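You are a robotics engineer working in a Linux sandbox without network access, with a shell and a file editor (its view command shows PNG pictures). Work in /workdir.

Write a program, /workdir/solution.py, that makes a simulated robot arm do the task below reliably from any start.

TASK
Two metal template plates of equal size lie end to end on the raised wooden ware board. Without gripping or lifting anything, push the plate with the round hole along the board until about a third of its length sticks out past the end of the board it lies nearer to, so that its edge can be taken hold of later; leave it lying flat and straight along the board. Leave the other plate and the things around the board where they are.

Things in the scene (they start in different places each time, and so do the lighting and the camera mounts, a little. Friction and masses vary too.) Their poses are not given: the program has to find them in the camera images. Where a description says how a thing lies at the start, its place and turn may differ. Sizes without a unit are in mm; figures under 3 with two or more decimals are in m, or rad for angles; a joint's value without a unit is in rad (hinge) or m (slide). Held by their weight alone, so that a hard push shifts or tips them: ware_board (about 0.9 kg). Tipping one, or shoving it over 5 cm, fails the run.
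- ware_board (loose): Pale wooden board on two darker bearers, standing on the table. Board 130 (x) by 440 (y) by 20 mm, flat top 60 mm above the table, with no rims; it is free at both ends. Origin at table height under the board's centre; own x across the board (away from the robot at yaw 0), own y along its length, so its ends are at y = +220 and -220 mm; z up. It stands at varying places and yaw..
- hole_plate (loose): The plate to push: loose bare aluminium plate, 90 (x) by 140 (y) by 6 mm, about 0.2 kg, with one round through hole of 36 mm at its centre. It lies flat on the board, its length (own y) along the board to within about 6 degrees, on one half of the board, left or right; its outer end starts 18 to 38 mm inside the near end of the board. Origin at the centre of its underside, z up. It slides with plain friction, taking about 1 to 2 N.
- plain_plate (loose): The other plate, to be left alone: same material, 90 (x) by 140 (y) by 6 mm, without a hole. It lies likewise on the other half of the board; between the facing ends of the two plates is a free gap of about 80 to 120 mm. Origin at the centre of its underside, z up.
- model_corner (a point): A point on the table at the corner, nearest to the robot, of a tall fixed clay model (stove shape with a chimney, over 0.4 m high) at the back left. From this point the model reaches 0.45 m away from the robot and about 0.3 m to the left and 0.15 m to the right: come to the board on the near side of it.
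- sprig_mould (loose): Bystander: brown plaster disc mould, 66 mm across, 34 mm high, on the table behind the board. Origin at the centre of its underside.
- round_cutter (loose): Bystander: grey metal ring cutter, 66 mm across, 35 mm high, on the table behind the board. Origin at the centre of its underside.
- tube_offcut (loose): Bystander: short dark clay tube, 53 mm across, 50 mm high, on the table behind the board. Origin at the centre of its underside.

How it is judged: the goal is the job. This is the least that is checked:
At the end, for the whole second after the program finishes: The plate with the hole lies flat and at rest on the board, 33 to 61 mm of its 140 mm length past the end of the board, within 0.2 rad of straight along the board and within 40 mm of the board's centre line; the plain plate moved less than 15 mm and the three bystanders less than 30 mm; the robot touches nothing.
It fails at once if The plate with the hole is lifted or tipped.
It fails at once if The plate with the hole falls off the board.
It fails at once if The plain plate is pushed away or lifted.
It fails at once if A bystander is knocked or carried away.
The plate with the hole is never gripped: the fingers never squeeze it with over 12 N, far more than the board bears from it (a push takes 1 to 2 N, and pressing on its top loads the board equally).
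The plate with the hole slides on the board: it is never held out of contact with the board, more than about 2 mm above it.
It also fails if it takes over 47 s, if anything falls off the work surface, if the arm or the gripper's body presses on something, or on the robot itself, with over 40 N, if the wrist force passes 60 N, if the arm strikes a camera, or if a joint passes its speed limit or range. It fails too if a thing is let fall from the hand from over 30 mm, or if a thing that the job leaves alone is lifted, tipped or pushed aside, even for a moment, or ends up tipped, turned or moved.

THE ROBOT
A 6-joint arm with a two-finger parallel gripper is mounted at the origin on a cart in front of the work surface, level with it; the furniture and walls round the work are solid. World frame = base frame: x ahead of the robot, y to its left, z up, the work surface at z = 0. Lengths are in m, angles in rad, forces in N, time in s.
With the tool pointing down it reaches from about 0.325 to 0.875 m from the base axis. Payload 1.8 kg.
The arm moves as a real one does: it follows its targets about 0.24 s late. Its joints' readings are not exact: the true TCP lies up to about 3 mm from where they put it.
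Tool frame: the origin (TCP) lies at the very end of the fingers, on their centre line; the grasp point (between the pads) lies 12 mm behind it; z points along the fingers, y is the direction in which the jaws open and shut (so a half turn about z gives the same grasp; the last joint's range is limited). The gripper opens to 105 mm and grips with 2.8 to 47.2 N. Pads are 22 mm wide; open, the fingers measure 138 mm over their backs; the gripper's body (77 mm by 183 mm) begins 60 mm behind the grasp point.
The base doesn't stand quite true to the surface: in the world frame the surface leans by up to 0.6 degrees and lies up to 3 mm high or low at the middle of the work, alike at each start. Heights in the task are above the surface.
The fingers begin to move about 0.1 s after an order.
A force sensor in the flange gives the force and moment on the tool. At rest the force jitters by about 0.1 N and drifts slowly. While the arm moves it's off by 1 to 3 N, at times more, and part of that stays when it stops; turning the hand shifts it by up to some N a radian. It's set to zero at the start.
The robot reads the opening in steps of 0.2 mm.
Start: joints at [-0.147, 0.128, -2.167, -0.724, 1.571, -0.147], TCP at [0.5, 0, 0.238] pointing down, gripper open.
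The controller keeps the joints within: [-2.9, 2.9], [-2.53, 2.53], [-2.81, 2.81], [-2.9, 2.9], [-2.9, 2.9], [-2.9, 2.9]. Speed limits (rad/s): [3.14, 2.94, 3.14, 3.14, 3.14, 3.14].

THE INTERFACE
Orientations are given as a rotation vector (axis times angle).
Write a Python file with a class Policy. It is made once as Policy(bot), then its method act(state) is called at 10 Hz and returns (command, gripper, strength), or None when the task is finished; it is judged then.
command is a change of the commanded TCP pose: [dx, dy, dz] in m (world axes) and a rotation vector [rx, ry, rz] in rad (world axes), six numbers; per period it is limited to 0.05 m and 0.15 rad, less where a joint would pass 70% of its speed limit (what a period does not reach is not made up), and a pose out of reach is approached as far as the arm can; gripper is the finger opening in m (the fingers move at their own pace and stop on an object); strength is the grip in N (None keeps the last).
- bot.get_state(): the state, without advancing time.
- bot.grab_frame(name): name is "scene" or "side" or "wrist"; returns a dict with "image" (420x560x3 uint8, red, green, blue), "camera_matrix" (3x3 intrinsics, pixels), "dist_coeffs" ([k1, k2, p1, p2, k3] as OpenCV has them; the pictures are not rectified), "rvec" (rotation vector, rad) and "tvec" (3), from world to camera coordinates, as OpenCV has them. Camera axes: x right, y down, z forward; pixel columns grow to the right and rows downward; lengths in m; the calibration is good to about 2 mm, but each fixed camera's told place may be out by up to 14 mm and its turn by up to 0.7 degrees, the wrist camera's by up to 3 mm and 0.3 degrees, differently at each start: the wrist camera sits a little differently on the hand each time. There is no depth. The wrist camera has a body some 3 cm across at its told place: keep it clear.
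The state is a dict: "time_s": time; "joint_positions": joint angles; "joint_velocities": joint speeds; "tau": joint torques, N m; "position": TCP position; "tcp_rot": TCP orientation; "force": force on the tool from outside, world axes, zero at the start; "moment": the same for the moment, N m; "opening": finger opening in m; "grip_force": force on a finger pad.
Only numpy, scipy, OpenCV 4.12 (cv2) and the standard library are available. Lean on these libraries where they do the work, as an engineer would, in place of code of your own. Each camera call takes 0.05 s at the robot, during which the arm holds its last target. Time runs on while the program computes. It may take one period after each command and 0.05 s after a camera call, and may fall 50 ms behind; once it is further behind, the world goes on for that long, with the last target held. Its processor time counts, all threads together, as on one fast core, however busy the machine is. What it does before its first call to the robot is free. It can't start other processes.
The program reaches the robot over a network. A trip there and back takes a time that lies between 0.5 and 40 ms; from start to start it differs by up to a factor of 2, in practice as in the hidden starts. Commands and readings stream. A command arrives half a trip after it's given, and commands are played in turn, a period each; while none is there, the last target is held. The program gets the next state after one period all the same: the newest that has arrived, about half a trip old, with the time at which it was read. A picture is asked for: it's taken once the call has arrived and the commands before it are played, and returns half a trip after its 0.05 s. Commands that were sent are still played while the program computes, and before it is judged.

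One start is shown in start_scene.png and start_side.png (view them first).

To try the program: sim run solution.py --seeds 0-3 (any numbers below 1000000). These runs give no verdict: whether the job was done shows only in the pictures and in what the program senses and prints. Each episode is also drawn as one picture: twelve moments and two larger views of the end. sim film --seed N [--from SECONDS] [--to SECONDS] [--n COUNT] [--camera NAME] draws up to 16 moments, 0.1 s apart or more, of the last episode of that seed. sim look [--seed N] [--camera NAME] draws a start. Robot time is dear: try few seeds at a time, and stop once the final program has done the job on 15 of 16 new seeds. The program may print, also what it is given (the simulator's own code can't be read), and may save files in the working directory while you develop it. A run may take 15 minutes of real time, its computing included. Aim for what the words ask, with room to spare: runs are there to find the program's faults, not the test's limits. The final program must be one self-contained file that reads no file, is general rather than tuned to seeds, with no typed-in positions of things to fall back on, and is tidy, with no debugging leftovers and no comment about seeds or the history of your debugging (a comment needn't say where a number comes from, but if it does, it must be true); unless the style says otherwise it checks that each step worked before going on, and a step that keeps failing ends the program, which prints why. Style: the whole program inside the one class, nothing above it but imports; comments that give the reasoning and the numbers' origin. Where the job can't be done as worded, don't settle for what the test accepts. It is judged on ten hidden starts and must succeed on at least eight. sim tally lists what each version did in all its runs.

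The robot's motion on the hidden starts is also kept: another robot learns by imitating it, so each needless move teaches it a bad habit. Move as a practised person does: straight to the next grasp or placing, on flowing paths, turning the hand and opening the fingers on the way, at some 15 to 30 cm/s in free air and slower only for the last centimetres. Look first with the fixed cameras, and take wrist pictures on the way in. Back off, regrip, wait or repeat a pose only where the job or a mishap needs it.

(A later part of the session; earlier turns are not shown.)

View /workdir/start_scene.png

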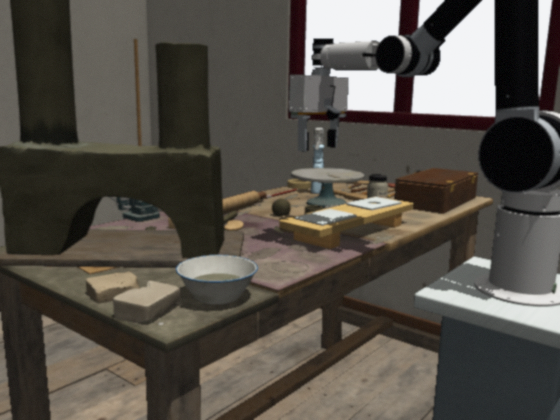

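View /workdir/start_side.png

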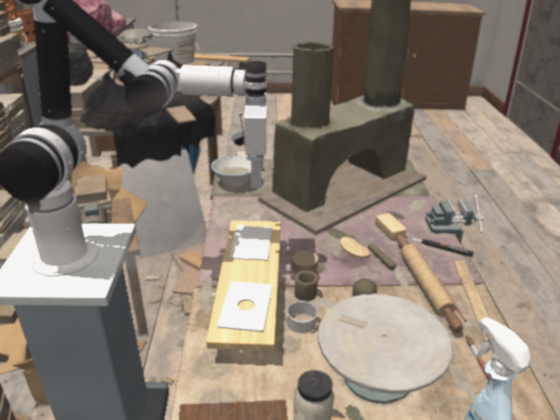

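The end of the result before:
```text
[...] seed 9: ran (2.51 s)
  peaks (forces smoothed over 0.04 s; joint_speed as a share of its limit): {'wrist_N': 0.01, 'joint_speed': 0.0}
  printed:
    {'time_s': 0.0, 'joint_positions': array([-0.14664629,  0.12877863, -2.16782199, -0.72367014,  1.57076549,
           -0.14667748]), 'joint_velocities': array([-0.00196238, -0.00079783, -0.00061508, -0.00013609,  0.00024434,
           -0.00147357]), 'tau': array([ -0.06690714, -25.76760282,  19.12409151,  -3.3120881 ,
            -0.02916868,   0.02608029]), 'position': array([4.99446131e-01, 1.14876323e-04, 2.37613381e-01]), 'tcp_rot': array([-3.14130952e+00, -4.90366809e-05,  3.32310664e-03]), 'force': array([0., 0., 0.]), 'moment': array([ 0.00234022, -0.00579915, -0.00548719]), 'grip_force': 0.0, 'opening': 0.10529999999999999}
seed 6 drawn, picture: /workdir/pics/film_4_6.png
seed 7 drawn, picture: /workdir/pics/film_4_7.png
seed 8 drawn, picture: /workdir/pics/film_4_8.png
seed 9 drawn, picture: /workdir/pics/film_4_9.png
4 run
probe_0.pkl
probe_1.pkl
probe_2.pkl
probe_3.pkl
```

```bash
cd /workdir; cat > dev/a.py <<'E'
import pickle,numpy as np,cv2
from scipy.spatial.transform import Rotation as R
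np.set_printoptions(precision=4,suppress=True)
for i in range(4):
    L=pickle.load(open(f'data/probe_{i}.pkl','rb'))
    for n,f,st in L:
        Rm=cv2.Rodrigues(np.array(f['rvec']))[0]; c=-Rm.T@np.array(f['tvec'])
        print(i,n,f.keys() if i==0 and n=='side' else '',np.array(f['camera_matrix'])[[0,1,0,1],[0,1,2,2]],f['dist_coeffs'],c,Rm[2],st['time_s'],st['opening'])
        if n=='wrist':
            Rt=R.from_rotvec(st['tcp_rot']).as_matrix(); print('   in tool',Rt.T@(c-st['position']),(Rm@Rt)[2])
L=pickle.load(open(f'data/probe_1.pkl','rb'))
cv2.imwrite('/tmp/m.png',cv2.resize(L[3][1]['image'][...,::-1],None,fx=3,fy=3,interpolation=cv2.INTER_CUBIC))
E
python3 dev/a.py
```

View /tmp/m.png

View /workdir/pics/film_4_7.png

```text
0 side dict_keys(['image', 'camera_matrix', 'dist_coeffs', 'rvec', 'tvec']) [512.5081 512.5081 280.7787 212.8729] [-0.1058  0.      0.      0.      0.    ] [ 0.4903 -1.0686  0.7662] [ 0.0525  0.8513 -0.522 ] 0.0583 0.10529999999999999
0 wrist  [364.882  364.882  280.0072 211.9573] [-0.06  0.    0.    0.    0.  ] [ 0.5853 -0.0197  0.3922] [-0.3079  0.0002 -0.9514] 0.125 0.10529999999999999
   in tool [ 0.0855  0.0198 -0.1548] [-0.3059  0.      0.952 ]
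0 scene  [539.3051 539.3051 279.441  214.4897] [0.0007 0.     0.     0.     0.    ] [-0.2433  1.1133  0.3742] [ 0.6045 -0.7674 -0.2138] 0.1917 0.10529999999999999
0 wrist  [364.882  364.882  280.0072 211.9573] [-0.06  0.    0.    0.    0.  ] [ 0.5853 -0.0197  0.3922] [-0.3079  0.0002 -0.9514] 1.1667 0.060074999999999996
   in tool [ 0.0855  0.0198 -0.1548] [-0.3059  0.0001  0.9521]
1 side  [512.5081 512.5081 280.7787 212.8729] [-0.1058  0.      0.      0.      0.    ] [ 0.517  -1.0674  0.7585] [ 0.0437  0.8412 -0.539 ] 0.0667 0.10529999999999999
1 wrist  [364.882  364.882  280.0072 211.9573] [-0.06  0.    0.    0.    0.  ] [ 0.5853 -0.0197  0.3922] [-0.3079  0.0002 -0.9514] 0.15 0.10529999999999999
   in tool [ 0.0855  0.0198 -0.1548] [-0.3058  0.0001  0.9521]
1 scene  [539.3051 539.3051 279.441  214.4897] [0.0007 0.     0.     0.     0.    ] [-0.2731  1.1029  0.3645] [ 0.6176 -0.7609 -0.199 ] 0.225 0.10529999999999999
1 wrist  [364.882  364.882  280.0072 211.9573] [-0.06  0.    0.    0.    0.  ] [ 0.5853 -0.0197  0.3922] [-0.3079  0.0002 -0.9514] 1.2083 0.060074999999999996
   in tool [ 0.0855  0.0198 -0.1548] [-0.3059  0.0001  0.9521]
2 side  [512.5081 512.5081 280.7787 212.8729] [-0.1058  0.      0.      0.      0.    ] [ 0.5082 -1.0881  0.74  ] [ 0.0351  0.8622 -0.5054] 0.0667 0.10529999999999999
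2 wrist  [364.882  364.882  280.0072 211.9573] [-0.06  0.    0.    0.    0.  ] [ 0.5853 -0.0197  0.3922] [-0.3079  0.0002 -0.9514] 0.15 0.10529999999999999
   in tool [ 0.0855  0.0198 -0.1548] [-0.3059  0.0001  0.9521]
2 scene  [539.3051 539.3051 279.441  214.4897] [0.0007 0.     0.     0.     0.    ] [-0.2711  1.1153  0.3465] [ 0.5863 -0.7859 -0.1962] 0.225 0.10529999999999999
2 wrist  [364.882  364.882  280.0072 211.9573] [-0.06  0.    0.    0.    0.  ] [ 0.5853 -0.0197  0.3922] [-0.3079  0.0002 -0.9514] 1.2 0.060074999999999996
   in tool [ 0.0855  0.0198 -0.1548] [-0.3058  0.0001  0.9521]
3 side  [512.5081 512.5081 280.7787 212.8729] [-0.1058  0.      0.      0.      0.    ] [ 0.4908 -1.0855  0.7347] [ 0.0385  0.8641 -0.5019] 0.0667 0.10529999999999999
3 wrist  [364.882  364.882  280.0072 211.9573] [-0.06  0.    0.    0.    0.  ] [ 0.5853 -0.0197  0.3922] [-0.3079  0.0002 -0.9514] 0.1417 0.10529999999999999
   in tool [ 0.0855  0.0198 -0.1548] [-0.3058  0.0001  0.9521]
3 scene  [539.3051 539.3051 279.441  214.4897] [0.0007 0.     0.     0.     0.    ] [-0.2788  1.0921  0.3415] [ 0.6096 -0.7681 -0.1959] 0.2167 0.10529999999999999
3 wrist  [364.882  364.882  280.0072 211.9573] [-0.06  0.    0.    0.    0.  ] [ 0.5853 -0.0197  0.3922] [-0.3079  0.0002 -0.9514] 1.2 0.060074999999999996
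   in tool [ 0.0855  0.0198 -0.1548] [-0.3059  0.0001  0.9521]
```

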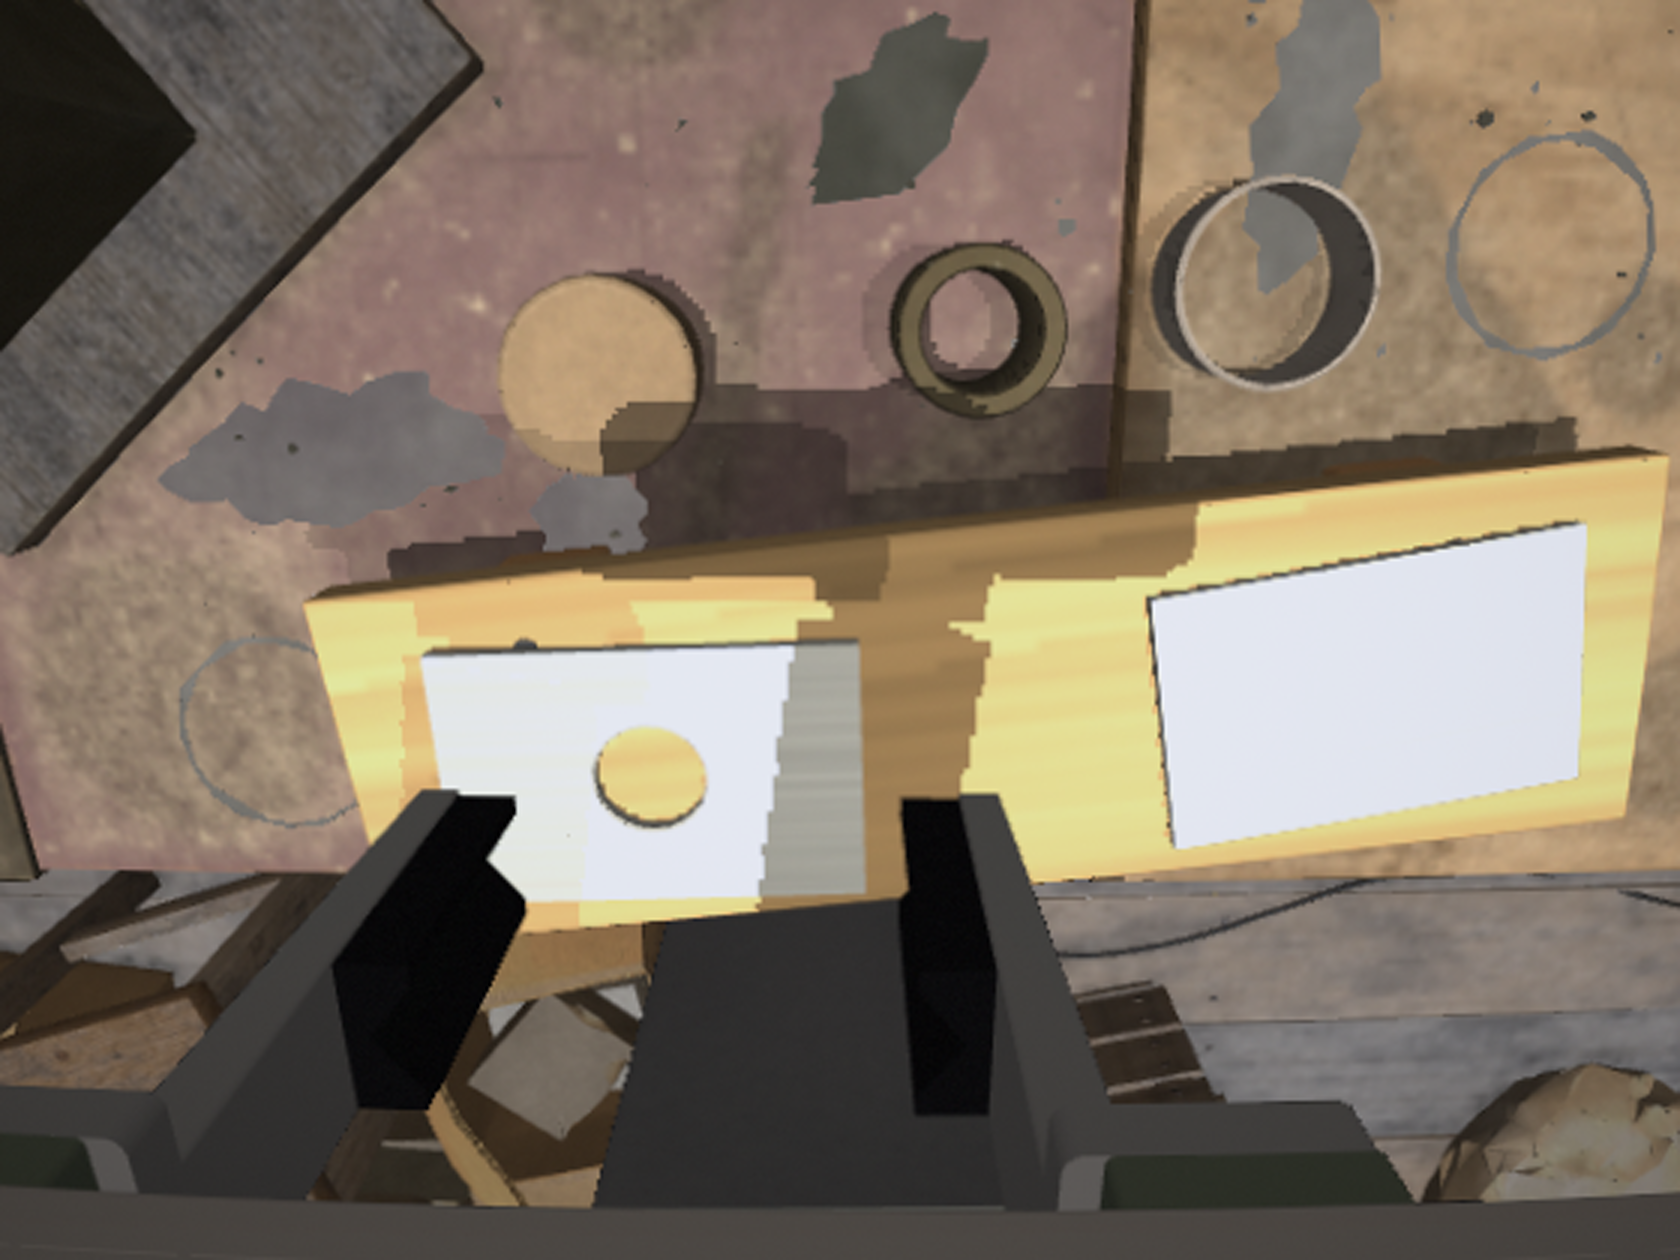

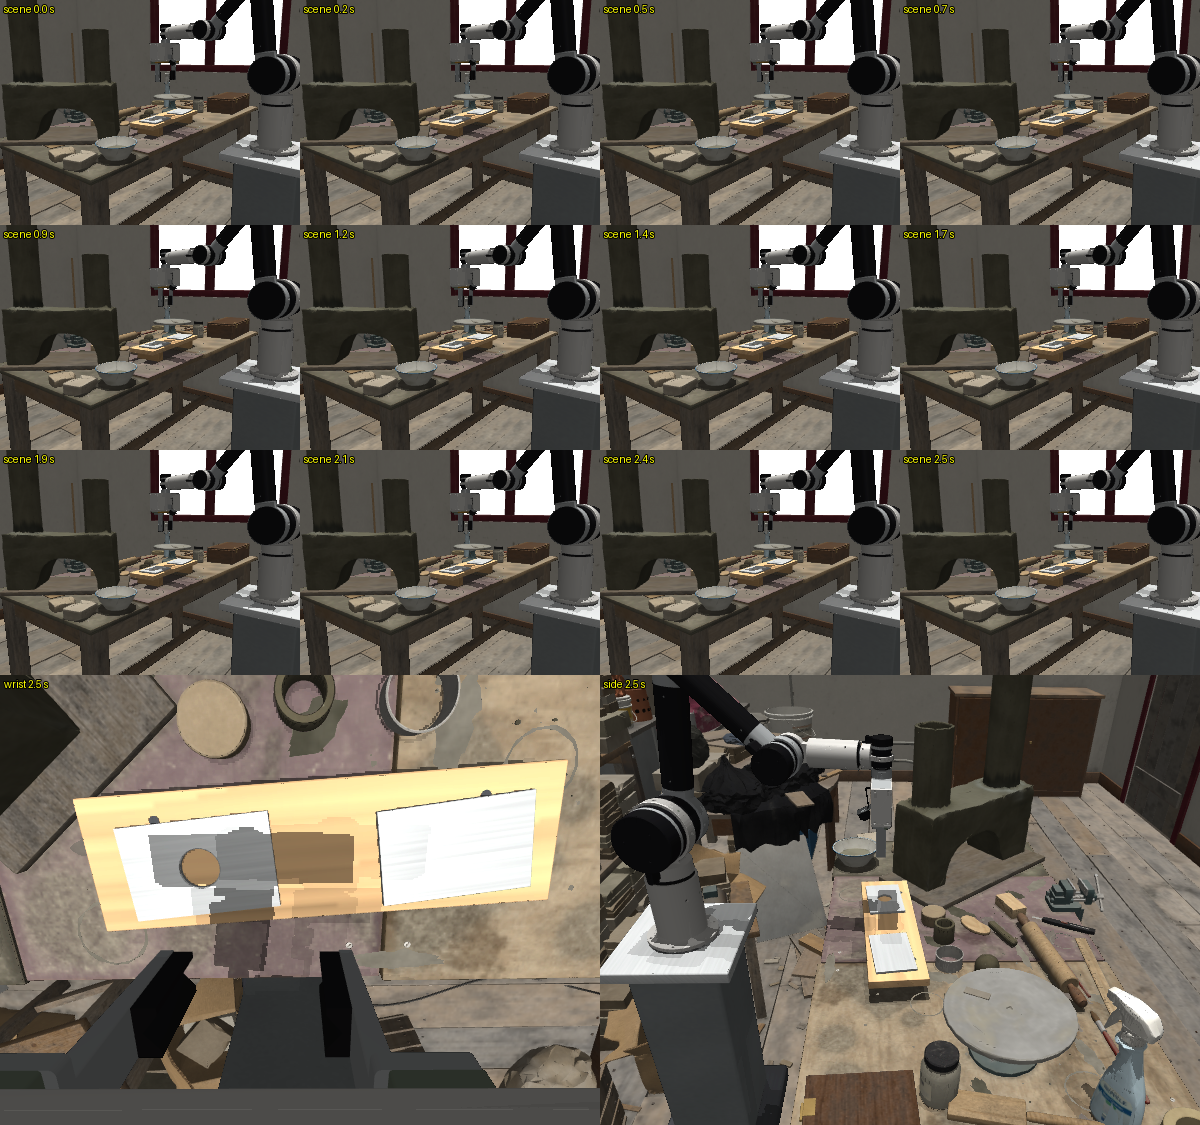

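```bash
cd /workdir; for s in $(seq 6 21); do sim look --seed $s --camera side; done >/dev/null; cat > dev/b.py <<'E'
import pickle,numpy as np,cv2
def Y(im):
    im=im.astype(np.float32); r,g,b=im[...,0],im[...,1],im[...,2]
    return ((r+g)/2-b)/((r+g)/2+8)
ims=[cv2.imread(f'pics/look_{19+s}.png')[...,::-1] for s in range(0,16,2)]+[cv2.imread(f'pics/look_{3*s+2}.png')[...,::-1] for s in (1,4)]+[cv2.imread(f'pics/look_{3*s+1}.png')[...,::-1] for s in range(6)]
o=[cv2.resize(cv2.applyColorMap(np.clip((Y(i)+0.1)*400,0,255).astype(np.uint8),cv2.COLORMAP_TURBO),None,fx=.75,fy=.75) for i in ims]
cv2.imwrite('/tmp/m.png',np.vstack([np.hstack(o[i:i+4]) for i in range(0,16,4)]))
L=pickle.load(open('data/probe_0.pkl','rb'))
cv2.imwrite('/tmp/n.png',np.hstack([cv2.resize(L[k][1]['image'][...,::-1],None,fx=1.5,fy=1.5) for k in (0,2)]))
E
python3 dev/b.py
```

View /tmp/m.png

View /tmp/n.png

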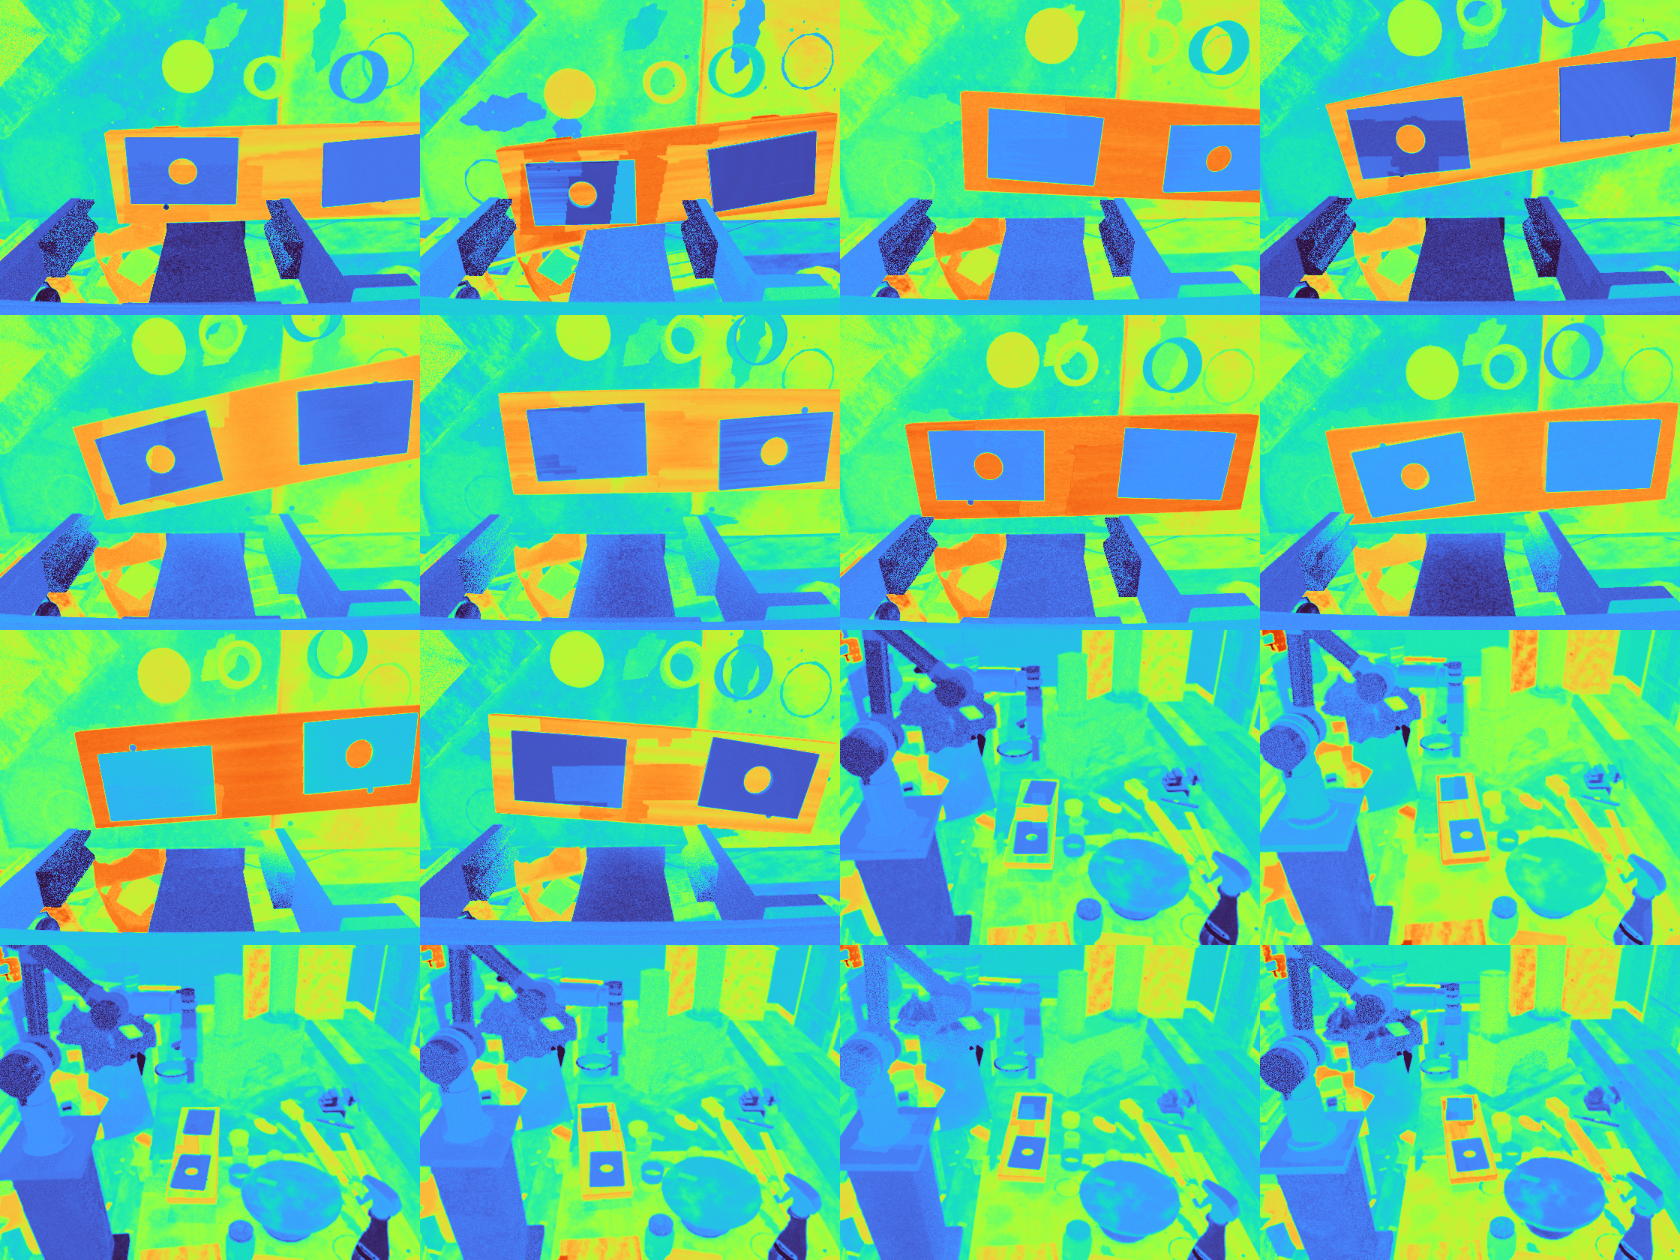

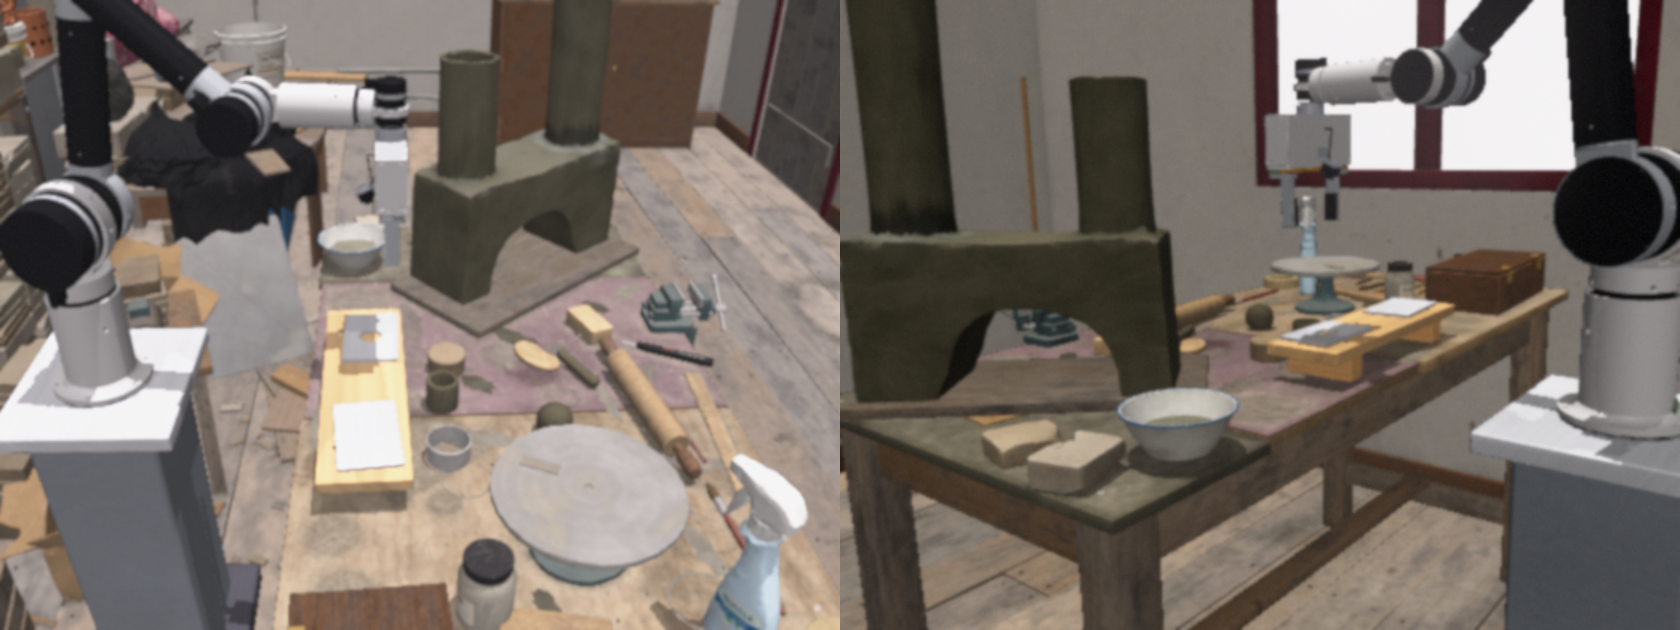

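```bash
cd /workdir; cat > solution.py <<'E'
import cv2
import numpy as np
from scipy.optimize import least_squares
from scipy.spatial.transform import Rotation


class Policy:
    """Push the plate with the hole until a third of it overhangs the board.

    The hand comes down into the gap between the plates with its jaws across
    the board, so that two spread fingertips bear on the plate's inner end.
    Two contacts square the plate up and keep it straight; one would let it
    slew. The wrist camera leads, and so sees the plate and the board's end.

    A layout holds what is known of the scene: "poses", one row (x, y, yaw)
    each for the board, the hole plate and the plain plate, and "plane", the
    board's top as (height at its centre, slope in x, slope in y).
    """

    # Sizes from the task description (m).
    BOARD = np.array([0.130, 0.440])
    BOARD_TOP = 0.060
    BOARD_THICKNESS = 0.020
    PLATE = np.array([0.090, 0.140])
    PLATE_THICKNESS = 0.006
    HOLE_RADIUS = 0.018
    PLATE_STATION = 0.122    # plate centre from board centre: 220 - 70 - (18..38)
    OVERHANG = 0.140 / 3
    FINGER_HALF_WIDTH = 0.011
    FINGER_THICKNESS = 0.0165    # (138 over the backs - 105 opening) / 2
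    FINGER_LENGTH = 0.072        # 12 to the grasp point + 60 to the body
    BODY = np.array([0.077, 0.183])
    PERIOD = 0.1

    # The fingers span 44 + 2 * 16.5 = 77 mm of the plate's 90 mm end: a wide
    # base that leaves room for sideways error, and too narrow to straddle it.
    OPENING = 0.044
    STAND_OFF = 0.012        # fingers to plate on landing: 3 + 3 + 2 mm of error, and spare
    # Fingertip heights over the board at the start and end of the push. The
    # path sinks 1 mm, as much as a 0.6 degree lean drops in 90 mm, so that the
    # pads do not drag the plate's end upwards.
    RIDE_START = 0.0028
    RIDE_END = 0.0018

    FREE_SPEED = 0.20        # m/s
    PUSH_SPEED = 0.07        # friction stops the plate within 1 mm from this speed
    FEEL_SPEED = 0.010
    TURN_SPEED = 1.45        # rad/s, just inside the limit of 0.15 rad a period
    TOUCH_FORCE = 2.0        # N; the reading jitters by 0.1 N at a steady creep
    JAM_FORCE = 12.0         # N; a push takes 2 and the moving sensor errs by 3
    TOLERANCE = 0.005        # an overhang this close to a third is left alone

    class Failure(Exception):
        """A step did not work and cannot be put right."""

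    def __init__(self, bot):
        self.bot = bot
        self.state = None
        self.target = None       # commanded (x, y, z, heading of tool x)
        self.script = self.run()

    def act(self, state):
        self.state = state
        return next(self.script, None)

    # ------------------------------------------------------------------ job

    def run(self):
        tool_x = Rotation.from_rotvec(self.state["tcp_rot"]).apply([1, 0, 0])
        self.target = np.append(self.state["position"], np.arctan2(tool_x[1], tool_x[0]))
        try:
            layout = self.survey()
            layout = yield from self.approach(layout)
            floor = yield from self.feel_for_board(layout)
            layout = yield from self.push(layout, floor)
            print("Done: " + self.describe(layout))
        except self.Failure as reason:
            print(f"Stopped: {reason}")
        yield from self.withdraw()

    # --------------------------------------------------------------- vision

    def look(self, camera):
        """Take a picture and prepare it for measuring."""
        frame = self.bot.grab_frame(camera)
        rgb = frame["image"].astype(np.float32)
        warm = (rgb[..., 0] + rgb[..., 1]) / 2 + 8    # the 8 quiets noise in the dark
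        # Yellowness is a ratio, so the arm's hard shadows hardly show in it:
        # about 0 on aluminium, 0.2 to 0.35 on the table and 0.4 on the board.
        yellow = (warm - 8 - rgb[..., 2]) / warm
        view = {key: np.asarray(frame[key], float)
                for key in ("camera_matrix", "dist_coeffs", "rvec", "tvec")}
        view["rotation"] = cv2.Rodrigues(view["rvec"])[0]
        view["eye"] = -view["rotation"].T @ view["tvec"]
        view["yellow"] = yellow
        # Where the table is nearly as yellow as the board, it is still darker.
        view["wood"] = yellow + 0.12 * np.log(warm)
        view["hand"] = self.bot.get_state()
        return view

    @staticmethod
    def axes(yaw):
        """Rows: a thing's own x and y axes in the world."""
        return np.array([[np.cos(yaw), np.sin(yaw)], [-np.sin(yaw), np.cos(yaw)]])

    @staticmethod
    def surface(layout, xy):
        """Height of the board's top at world points xy."""
        return layout["plane"][0] + (xy - layout["poses"][0, :2]) @ layout["plane"][1:]

    @staticmethod
    def project(view, points):
        pixels = cv2.projectPoints(points.reshape(-1, 3), view["rvec"], view["tvec"],
                                   view["camera_matrix"], view["dist_coeffs"])[0]
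        return pixels.reshape(points.shape[:-1] + (2,))

    @staticmethod
    def sample(image, pixels):
        """Image values at a 2-D array of pixels; NaN outside the picture."""
        return cv2.remap(image, pixels.astype(np.float32), None, cv2.INTER_LINEAR,
                         borderMode=cv2.BORDER_CONSTANT, borderValue=np.nan)

    def hidden_by_hand(self, view, points):
        """Whether the line of sight to each point passes through the gripper."""
        hand = view["hand"]
        to_tool = Rotation.from_rotvec(hand["tcp_rot"]).inv()
        eye = to_tool.apply(view["eye"] - hand["position"])
        sight = to_tool.apply(points - hand["position"]) - eye
        w, length = self.FINGER_HALF_WIDTH, self.FINGER_LENGTH
        inner = hand["opening"] / 2
        outer = inner + self.FINGER_THICKNESS
        boxes = np.array([[[-w, inner, -length], [w, outer, 0]],
                          [[-w, -outer, -length], [w, -inner, 0]],
                          [[*-self.BODY / 2, -2 * length], [*self.BODY / 2, -length]]])
        boxes += np.array([[-0.003], [0.003]])    # the camera's place is 3 mm uncertain
        crossings = (boxes[None] - eye) / (sight[:, None, None] + 1e-12)
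        enter = crossings.min(axis=2).max(axis=2)
        leave = crossings.max(axis=2).min(axis=2)
        return ((enter < leave) & (enter < 1)).any(axis=1)

    def match(self, view, pattern, size, centre, reach, yaws, cell):
        """Best (x, y, yaw) and correlation of a pattern in a top view.

        pattern(x, y) gives the yellowness expected at own coordinates within
        size; the search goes as far as reach (x, y) from centre.
        """
        half = np.ceil((np.asarray(size) + size[::-1] * np.sin(np.abs(yaws).max())) / 2 / cell)
        span = (half + np.ceil(np.asarray(reach) / cell)).astype(int)
        origin = centre - span * cell
        # This homography takes a cell (column along x, row along y) to its ray.
        to_world = np.array([[cell, 0, origin[0]], [0, cell, origin[1]],
                             [0, 0, self.BOARD_TOP + self.PLATE_THICKNESS / 2]])
        to_ray = view["rotation"] @ to_world + np.outer(view["tvec"], [0, 0, 1])
        pixels = cv2.initUndistortRectifyMap(
            view["camera_matrix"], view["dist_coeffs"], np.linalg.inv(to_ray), np.eye(3),
            tuple(2 * span + 1), cv2.CV_32FC2)[0]
        # What is out of the picture gets a value between metal and wood.
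        top = np.nan_to_num(self.sample(view["yellow"], pixels), nan=0.25).clip(0, 0.5)
        grid = cell * np.stack(np.meshgrid(*[np.arange(-h, h + 1) for h in half]), axis=-1)
        best = (-1.0, None)
        for yaw in yaws:
            x, y = np.moveaxis(np.abs(grid @ self.axes(yaw).T), -1, 0)
            inside = (x < size[0] / 2) & (y < size[1] / 2)
            template = pattern(x, y)
            template = ((template - template[inside].mean()) * inside).astype(np.float32)
            # The score is the contrast found, as a share of the pattern's own.
            scores = cv2.matchTemplate(top, template, cv2.TM_CCORR) / np.sum(template ** 2)
            _, score, _, corner = cv2.minMaxLoc(scores)
            if score > best[0]:
                best = (score, np.append(origin + (corner + half) * cell, yaw))
        return best[1], best[0]

    def board_pattern(self, x, y):
        board = (x < self.BOARD[0] / 2) & (y < self.BOARD[1] / 2)
        plate = (x < self.PLATE[0] / 2) & (np.abs(y - self.PLATE_STATION) < self.PLATE[1] / 2)
        return np.select([plate, board], [0.0, 0.4], 0.25)

    def plate_pattern(self, x, y):
        return np.where((x < self.PLATE[0] / 2) & (y < self.PLATE[1] / 2), 0.0, 0.4)

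    def find_plate(self, view, centre, reach, yaw):
        """The plate near centre, within 0.15 rad of the board's yaw."""
        return self.match(view, self.plate_pattern, self.PLATE + 0.016, centre, reach,
                          yaw + np.linspace(-0.15, 0.15, 7), 0.002)

    def hole_contrast(self, view, pose):
        """How much yellower a plate is at its centre than around it (0 if unseen)."""
        turn = np.linspace(0, 2 * np.pi, 16, endpoint=False)
        radii = self.HOLE_RADIUS * np.array([0.4, 1.8])
        xy = pose[:2] + radii[:, None, None] * np.stack([np.cos(turn), np.sin(turn)], axis=-1)
        points = np.insert(xy, 2, self.BOARD_TOP + self.PLATE_THICKNESS / 2, axis=-1)
        values = self.sample(view["yellow"], self.project(view, points))
        if np.isnan(values).all(axis=1).any():
            return 0.0
        centre, around = np.nanmedian(values, axis=1)
        return centre - around

    def find_edges(self, view, layout, thing, reach):
        """Outline points of one thing, within reach of where the layout has them.

        Returns one row a point: thing, outward normal in its own axes (2),
        distance of that side from its centre, height over the board's top,
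        the camera's place (3) and the line of sight (3).
        """
        pose = layout["poses"][thing]
        if thing == 0:
            size, levels, image = self.BOARD, (-self.BOARD_THICKNESS, 0), view["wood"]
        else:
            size, levels, image = self.PLATE, (0, self.PLATE_THICKNESS), -view["yellow"]
        own, normals = [], []
        for normal in np.array([[1, 0], [-1, 0], [0, 1], [0, -1]]):
            along = np.abs(normal[::-1])
            extent = size @ along / 2 - 0.004
            steps = np.linspace(-extent, extent, 30)
            own.append(normal * size / 2 + steps[:, None] * along)
            normals.append(np.tile(normal, (len(steps), 1)))
        own, normals = np.vstack(own), np.vstack(normals)
        xy = pose[:2] + own @ self.axes(pose[2])
        outward = normals @ self.axes(pose[2])
        # A side that faces the camera has the thing's own colour, so there the
        # outline is its lower edge; elsewhere it is the upper one.
        level = np.where(np.sum((view["eye"][:2] - xy) * outward, axis=1) > 0, *levels)
        z = self.surface(layout, xy) + level
        ends = np.stack([np.column_stack([xy + side * reach * outward, z]) for side in (-1, 1)])
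        first, last = self.project(view, ends)
        count = 2 * int(reach / 0.0005) + 1
        pixels = np.linspace(first, last, count, axis=1)
        profiles = self.sample(cv2.GaussianBlur(image, (0, 0), 0.8), pixels)
        drop = profiles[:, :-2] - profiles[:, 2:]
        usable = ~np.isnan(drop).any(axis=1)
        usable &= ~self.hidden_by_hand(view, ends.reshape(-1, 3)).reshape(2, -1).any(axis=0)
        peak = np.nan_to_num(drop).argmax(axis=1)
        rows = np.arange(len(peak))
        # An edge is a drop of 0.02 or more per mm, inside the searched stretch.
        usable &= (drop[rows, peak] > 0.02) & (peak > 0) & (peak < drop.shape[1] - 1)
        if not usable.any():
            return np.empty((0, 11))
        flat = cv2.undistortPoints(pixels[rows, peak + 1][usable, None],
                                   view["camera_matrix"], view["dist_coeffs"])[:, 0]
        sight = np.insert(flat, 2, 1, axis=1) @ view["rotation"]
        return np.column_stack([np.full(len(sight), thing), normals[usable],
                                np.abs(normals[usable]) @ size / 2, level[usable],
                                np.tile(view["eye"], (len(sight), 1)), sight])

    def edge_errors(self, layout, edges):
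        """Distance of each outline point from its side of the model."""
        eye, sight = edges[:, 5:8], edges[:, 8:11]
        depth = ((self.surface(layout, eye[:, :2]) + edges[:, 4] - eye[:, 2])
                 / (sight[:, 2] - sight[:, :2] @ layout["plane"][1:]))
        poses = layout["poses"][edges[:, 0].astype(int)]
        dx, dy = (eye[:, :2] + depth[:, None] * sight[:, :2] - poses[:, :2]).T
        cos, sin = np.cos(poses[:, 2]), np.sin(poses[:, 2])
        return (edges[:, 1] * (cos * dx + sin * dy) + edges[:, 2] * (cos * dy - sin * dx)
                - edges[:, 3])

    def fit(self, view, start, reaches):
        """Refine a layout on the outlines in one wrist picture.

        The known sizes fix the height as well. A weak pull to the starting
        layout holds whatever the picture does not show. Also returns the
        outline points that agree with the result to 1.5 mm.
        """
        def unpack(values):
            return {"poses": values[:9].reshape(3, 3), "plane": values[9:]}

        prior = np.append(start["poses"], start["plane"])
        spread = np.append(np.tile([0.01, 0.01, 0.1], 3), [0.003, 0.003, 0.003])
        values = prior
        for reach in reaches:
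            edges = np.vstack([self.find_edges(view, unpack(values), thing, reach)
                               for thing in range(3)])
            values = least_squares(
                lambda v: np.append(self.edge_errors(unpack(v), edges) / 0.0007,
                                    (v - prior) / spread),
                values, loss="soft_l1" if reach > 0.004 else "cauchy", x_scale=spread,
                ftol=1e-3, max_nfev=12).x
        layout = unpack(values)
        return layout, edges[np.abs(self.edge_errors(layout, edges)) < 0.0015]

    def survey(self):
        """Find the board in the side camera, then measure from the wrist."""
        side = self.look("side")
        wrist = self.look("wrist")
        # The arm reaches 0.325 to 0.875 m, and the board lies across its front.
        rough, _ = self.match(side, self.board_pattern, self.BOARD + 0.03, np.array([0.6, 0.0]),
                              (0.275, 0.3), np.linspace(-0.48, 0.48, 13), 0.006)
        # The side camera's 14 mm and 0.7 degrees come to some 50 mm at the board.
        board, score = self.match(wrist, self.board_pattern, self.BOARD + 0.03, rough[:2],
                                  (0.06, 0.08), rough[2] + np.linspace(-0.12, 0.12, 9), 0.003)
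        plates, holes, scores = [], [], []
        for end in (1, -1):
            offset = end * self.PLATE_STATION * self.axes(board[2])[1]
            plate, s = self.find_plate(wrist, board[:2] + offset, (0.03, 0.03), board[2])
            from_side, _ = self.find_plate(side, rough[:2] + offset, (0.03, 0.03), board[2])
            plates.append(plate); scores.append(s)
            holes.append((self.hole_contrast(wrist, plate), self.hole_contrast(side, from_side)))
        self.dbg = (rough, board, score, scores, holes)
        holes = np.sum(holes, axis=1)
        if holes[1] > holes[0]:
            plates.reverse()
        start = {"poses": np.array([board, *plates]), "plane": np.array([self.BOARD_TOP, 0, 0])}
        layout, edges = self.fit(wrist, start, (0.012, 0.006, 0.003))
        self.dbg2 = (wrist, edges)
        return layout
E
cat > dev/vis.py <<'E'
import sys,pickle,time,numpy as np,cv2
sys.path.insert(0,'/workdir')
cv2.setNumThreads(1)
from solution import Policy
np.set_printoptions(precision=3,suppress=True,linewidth=200)
L=pickle.load(open('data/probe_0.pkl','rb'))
class Bot:
    def __init__(s,w,sd): s.f={'wrist':dict(L[1][1],image=w),'side':dict(L[0][1],image=sd)}
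    def grab_frame(s,n): return s.f[n]
    def get_state(s): return L[1][2]
rd=lambda k:cv2.imread(f'pics/look_{k}.png')[...,::-1].copy()
def draw(P,view,img,lay,edges):
    im=cv2.resize(img[...,::-1],None,fx=2,fy=2)
    for t,(p,sz) in enumerate(zip(lay['poses'],(P.BOARD,P.PLATE,P.PLATE))):
        c=np.array([[1,1],[1,-1],[-1,-1],[-1,1],[1,1]])*sz/2
        c=np.vstack([np.linspace(c[i],c[i+1],10) for i in range(4)])
        xy=p[:2]+c@P.axes(p[2]); z=P.surface(lay,xy)+(0.006 if t else 0)
        px=P.project(view,np.column_stack([xy,z]))*2+.5
        cv2.polylines(im,[np.round(px.clip(-3000,3000)*8).astype(np.int32)],False,[(255,0,0),(0,0,255),(0,160,0)][t],1,cv2.LINE_AA,3)
    if len(edges):
      for q in P.project(view,edges[:,5:8]+edges[:,8:11])*2+.5: cv2.circle(im,tuple(np.round(q).astype(int)),2,(255,0,255),-1)
    return im
if __name__=='__main__':
  cases=[(3*s+2,3*s+1) for s in range(6)]+[(19+s,35+s) for s in range(16)]
  out=[]
  for i,(w,sd) in enumerate(cases):
    b=Bot(rd(w),rd(sd)); P=Policy(b); P.state=b.get_state(); t=time.process_time(); lay=P.survey(); t=time.process_time()-t
    r,bd,sc,scs,h=P.dbg; v,e=P.dbg2
    B=lay['poses'][0]; rel=(lay['poses'][1:,:2]-B[:2])@P.axes(B[2]).T
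    print(i,f'{t:.2f}s',r-B,bd-B,f'{sc:.2f}',np.array(scs),np.array(h).ravel(),'|',B,lay['plane']*1000,rel.ravel(),lay['poses'][1:,2]-B[2],np.bincount(e[:,0].astype(int)),f'{P.edge_errors(lay,e).std()*1000:.2f}')
    out.append(cv2.resize(draw(P,v,b.f['wrist']['image'],lay,e)[100:680],None,fx=.6,fy=.6,interpolation=cv2.INTER_AREA))
  for k in range(2): cv2.imwrite(f'/tmp/v{k}.png',np.vstack([np.hstack(out[10*k+i:10*k+i+3]) for i in range(0,12,3)]))
E
OMP_NUM_THREADS=1 python3 dev/vis.py
```

```text
0 0.12s [ 0.014  0.022 -0.055] [ 0.005  0.007 -0.025] 0.69 [0.766 0.714] [-0.     0.014  0.345  0.158] | [ 0.49  -0.082 -0.105] [57.14   4.844  7.62 ] [ 0.001 -0.116  0.007  0.129] [ 0.047 -0.098] [ 89 119 119] 0.27
1 0.13s [ 0.013  0.035 -0.001] [ 0.001 -0.001  0.059] 0.61 [0.714 0.623] [-0.002 -0.015  0.297  0.212] | [ 0.503 -0.077  0.081] [56.58  12.612  5.504] [ 0.01  -0.13  -0.01   0.124] [ 0.024 -0.009] [ 89 115 120] 0.31
2 0.11s [-0.004 -0.015 -0.001] [-0.001  0.003 -0.031] 0.67 [0.845 0.604] [-0.002  0.003  0.362  0.305] | [ 0.508 -0.135 -0.079] [56.566  8.699  0.781] [-0.006 -0.12   0.002  0.126] [-0.088 -0.07 ] [ 82  78 119] 0.26
3 0.12s [-0.005  0.019  0.054] [ 0.001 -0.002  0.054] 0.56 [0.702 0.482] [ 0.001 -0.002  0.351  0.262] | [ 0.461 -0.145  0.106] [57.722  0.844  1.337] [ 0.006 -0.129 -0.01   0.121] [-0.07   0.002] [42 71 68] 0.30
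4 0.12s [-0.004  0.001  0.   ] [ 0.005 -0.002  0.03 ] 0.66 [0.769 0.637] [0.035 0.018 0.352 0.26 ] | [ 0.49  -0.061 -0.08 ] [54.149 10.614  4.446] [ 0.009 -0.122  0.002  0.12 ] [-0.062 -0.004] [111 118 120] 0.30
5 0.11s [ 0.004  0.001 -0.011] [-0.002 -0.002  0.019] 0.68 [0.811 0.711] [-0.001  0.001  0.376  0.266] | [ 0.53  -0.073  0.091] [55.416  2.649  3.837] [-0.001 -0.127 -0.007  0.126] [ 0.037 -0.077] [ 89 120 118] 0.25
6 0.11s [ 0.015  0.008 -0.026] [ 0.006  0.002 -0.026] 0.63 [0.634 0.691] [ 0.358  0.31  -0.001 -0.001] | [ 0.453 -0.11   0.026] [58.551  0.61  16.066] [ 0.012  0.125  0.004 -0.128] [-0.033  0.07 ] [44 90 59] 0.19
7 0.11s [ 0.003  0.01  -0.074] [-0.006 -0.005  0.016] 0.66 [0.67  0.734] [ 0.377  0.296 -0.     0.   ] | [ 0.525 -0.04   0.074] [57.642  2.684  9.168] [-0.006  0.115 -0.008 -0.124] [0.038 0.066] [120 119 118] 0.25
8 0.11s [-0.017  0.024 -0.029] [-0.002 -0.003  0.001] 0.69 [0.699 0.754] [ 0.409  0.158 -0.    -0.003] | [ 0.449 -0.072  0.109] [57.422  4.66  10.932] [-0.007  0.117 -0.004 -0.123] [-0.081  0.076] [65 67 91] 0.28
9 0.11s [-0.01   0.022 -0.094] [-0.001  0.004 -0.064] 0.58 [0.63  0.631] [0.28  0.21  0.004 0.001] | [ 0.49  -0.106  0.174] [55.687  0.98  17.962] [ 0.005  0.129 -0.012 -0.124] [ 0.084 -0.089] [ 59 113  88] 0.30
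10 0.14s [ 0.007 -0.005 -0.024] [ 0.001 -0.005  0.006] 0.65 [0.839 0.662] [-0.001  0.     0.358  0.234] | [ 0.485 -0.127 -0.056] [54.335  3.753  5.959] [-0.002 -0.115  0.     0.116] [ 0.069 -0.031] [ 74  85 120] 0.26
11 0.13s [ 0.014 -0.014  0.023] [0.005 0.004 0.053] 0.66 [0.697 0.812] [ 0.351  0.259  0.    -0.001] | [ 0.472 -0.088 -0.103] [56.114  8.19   6.747] [-0.009  0.129  0.011 -0.12 ] [-0.076  0.004] [ 76 119 119] 0.27
12 0.10s [-0.008 -0.007 -0.019] [ 0.004 -0.001  0.011] 0.68 [0.679 0.807] [ 0.399  0.32  -0.    -0.002] | [ 0.524 -0.071  0.179] [58.697  4.465 12.091] [ 0.003  0.127  0.006 -0.13 ] [-0.073 -0.072] [ 85 119 119] 0.25
13 0.13s [-0.011  0.    -0.026] [ 0.001  0.003 -0.026] 0.66 [0.72 0.66] [-0.005  0.003  0.316  0.217] | [ 0.491 -0.06  -0.054] [57.755  7.707  0.183] [-0.002 -0.115  0.001  0.121] [-0.016  0.086] [112 119 120] 0.34
14 0.14s [-0.009  0.019 -0.044] [-0.     0.001 -0.014] 0.70 [0.643 0.764] [ 0.343  0.23  -0.005 -0.002] | [ 0.519 -0.079  0.204] [57.271  8.848 12.725] [ 0.003  0.124 -0.001 -0.121] [ 0.044 -0.083] [ 83 120 119] 0.28
15 0.12s [-0.01  -0.006  0.001] [-0.007  0.    -0.029] 0.60 [0.684 0.584] [0.313 0.299 0.    0.   ] | [ 0.514 -0.126 -0.001] [57.66   1.291 15.453] [-0.001  0.119 -0.012 -0.124] [ 0.071 -0.005] [ 83 119  78] 0.29
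16 0.14s [ 0.017  0.041 -0.096] [-0.004 -0.004 -0.036] 0.60 [0.716 0.614] [-0.     0.003  0.308  0.24 ] | [ 0.517 -0.083  0.016] [58.29   4.152  2.454] [-0.011 -0.118  0.003  0.114] [0.07  0.039] [ 89 120 120] 0.25
17 0.12s [ 0.017  0.016 -0.019] [-0.001 -0.002  0.041] 0.64 [0.681 0.597] [ 0.349  0.282  0.002 -0.   ] | [ 0.487 -0.124  0.019] [57.994 14.5   10.535] [-0.007  0.121  0.006 -0.131] [0.023 0.024] [ 79 119  76] 0.34
18 0.10s [ 0.015  0.021 -0.029] [ 0.006  0.003 -0.029] 0.77 [0.702 0.825] [0.372 0.082 0.    0.001] | [ 0.483 -0.063  0.029] [58.699  4.586 10.762] [ 0.009  0.121  0.003 -0.117] [-0.035 -0.067] [ 95 119 120] 0.27
19 0.10s [ 0.006 -0.01   0.074] [-0.003 -0.004  0.044] 0.71 [0.764 0.762] [-0.008 -0.001  0.369  0.277] | [ 0.528 -0.074  0.086] [57.071  4.01   2.632] [ 0.004 -0.123 -0.01   0.117] [0.004 0.07 ] [ 89 120 120] 0.24
20 0.14s [-0.007 -0.007 -0.002] [ 0.002 -0.001  0.028] 0.67 [0.628 0.752] [ 0.313  0.259 -0.001 -0.001] | [ 0.487 -0.065  0.082] [57.807  2.003 11.831] [-0.002  0.116  0.005 -0.123] [ 0.097 -0.047] [ 96 117 120] 0.27
21 0.14s [ 0.019 -0.023  0.   ] [0.007 0.004 0.03 ] 0.61 [0.65  0.666] [ 0.286  0.227  0.001 -0.   ] | [ 0.491 -0.103 -0.08 ] [57.167 20.001  6.56 ] [ 0.003  0.13   0.011 -0.12 ] [-0.077  0.037] [ 79 119  98] 0.29
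```

View /tmp/v0.png

```bash
cd /workdir; cat > dev/c.py <<'E'
import pickle,numpy as np,cv2
L=pickle.load(open('data/probe_0.pkl','rb'))
def ray(f,uv):
    R=cv2.Rodrigues(np.array(f['rvec']))[0]; c=-R.T@np.array(f['tvec'])
    p=cv2.undistortPoints(np.array([[uv]],float),np.array(f['camera_matrix']),np.array(f['dist_coeffs']))[0,0]
    return c,np.append(p,1)@R
def onz(f,uv,z):
    c,d=ray(f,uv); return c+d*(z-c[2])/d[2]
s=L[0][1]
for n,uv,z in [('base near',(392,287),0.015),('base right',(482,332),0.015),('body nearfoot',(412,268),0.015),('body rightfoot',(462,302),.015),('top near',(415,172),.22),('top right',(463,197),.22)]:
    print(n,onz(s,np.array(uv)/1.5,z).round(3))
E
python3 dev/c.py
```

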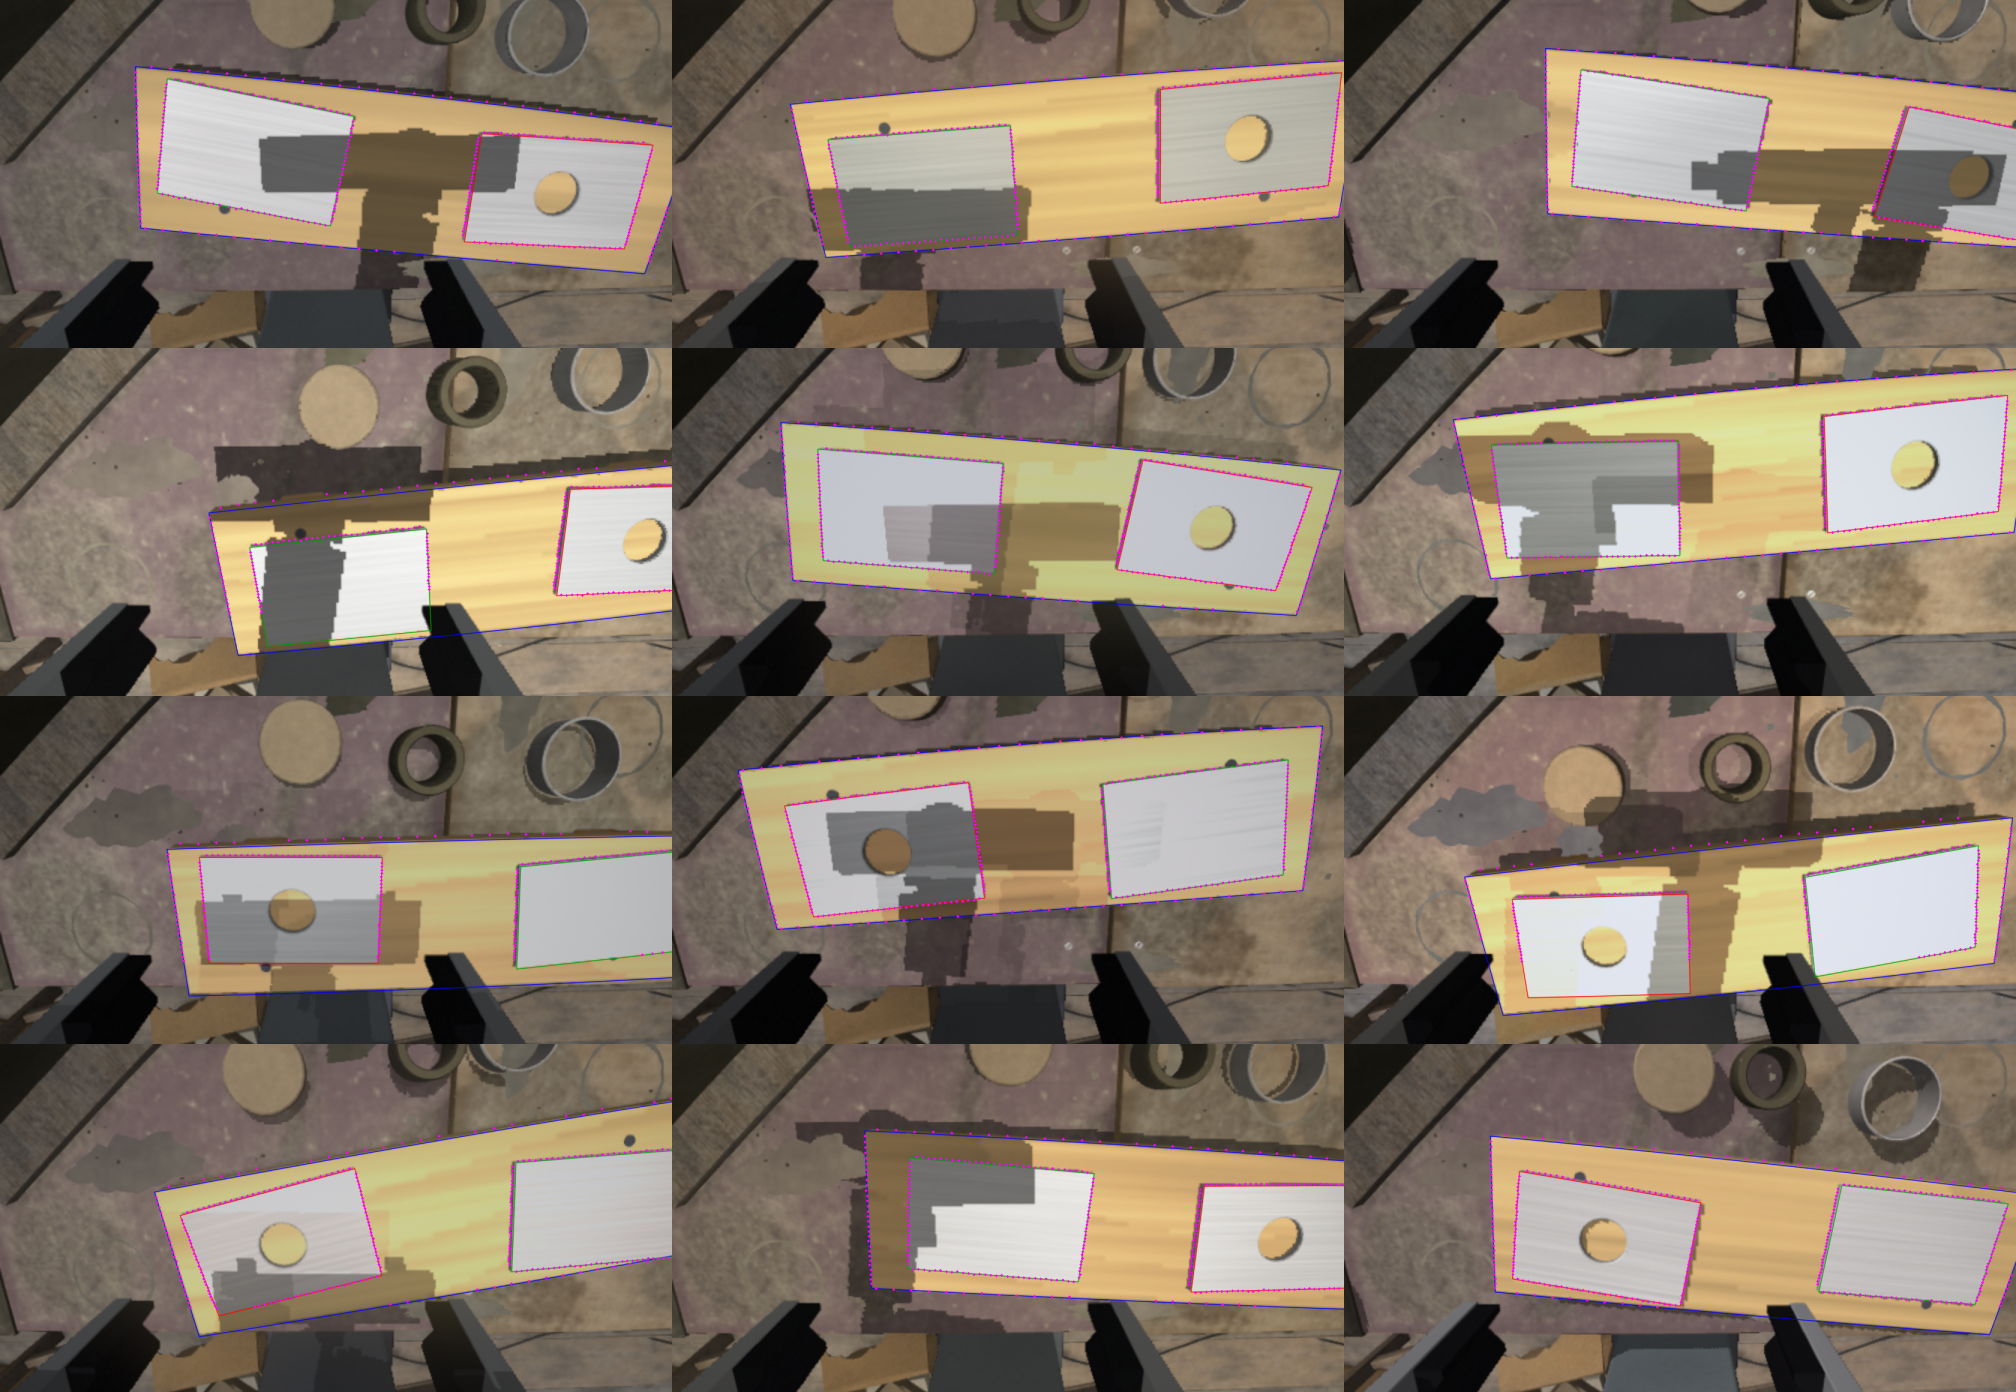

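```text
base near [0.513 0.282 0.015]
base right [0.675 0.11  0.015]
body nearfoot [0.557 0.363 0.015]
body rightfoot [0.649 0.219 0.015]
top near [0.561 0.384 0.22 ]
top right [0.644 0.254 0.22 ]
```

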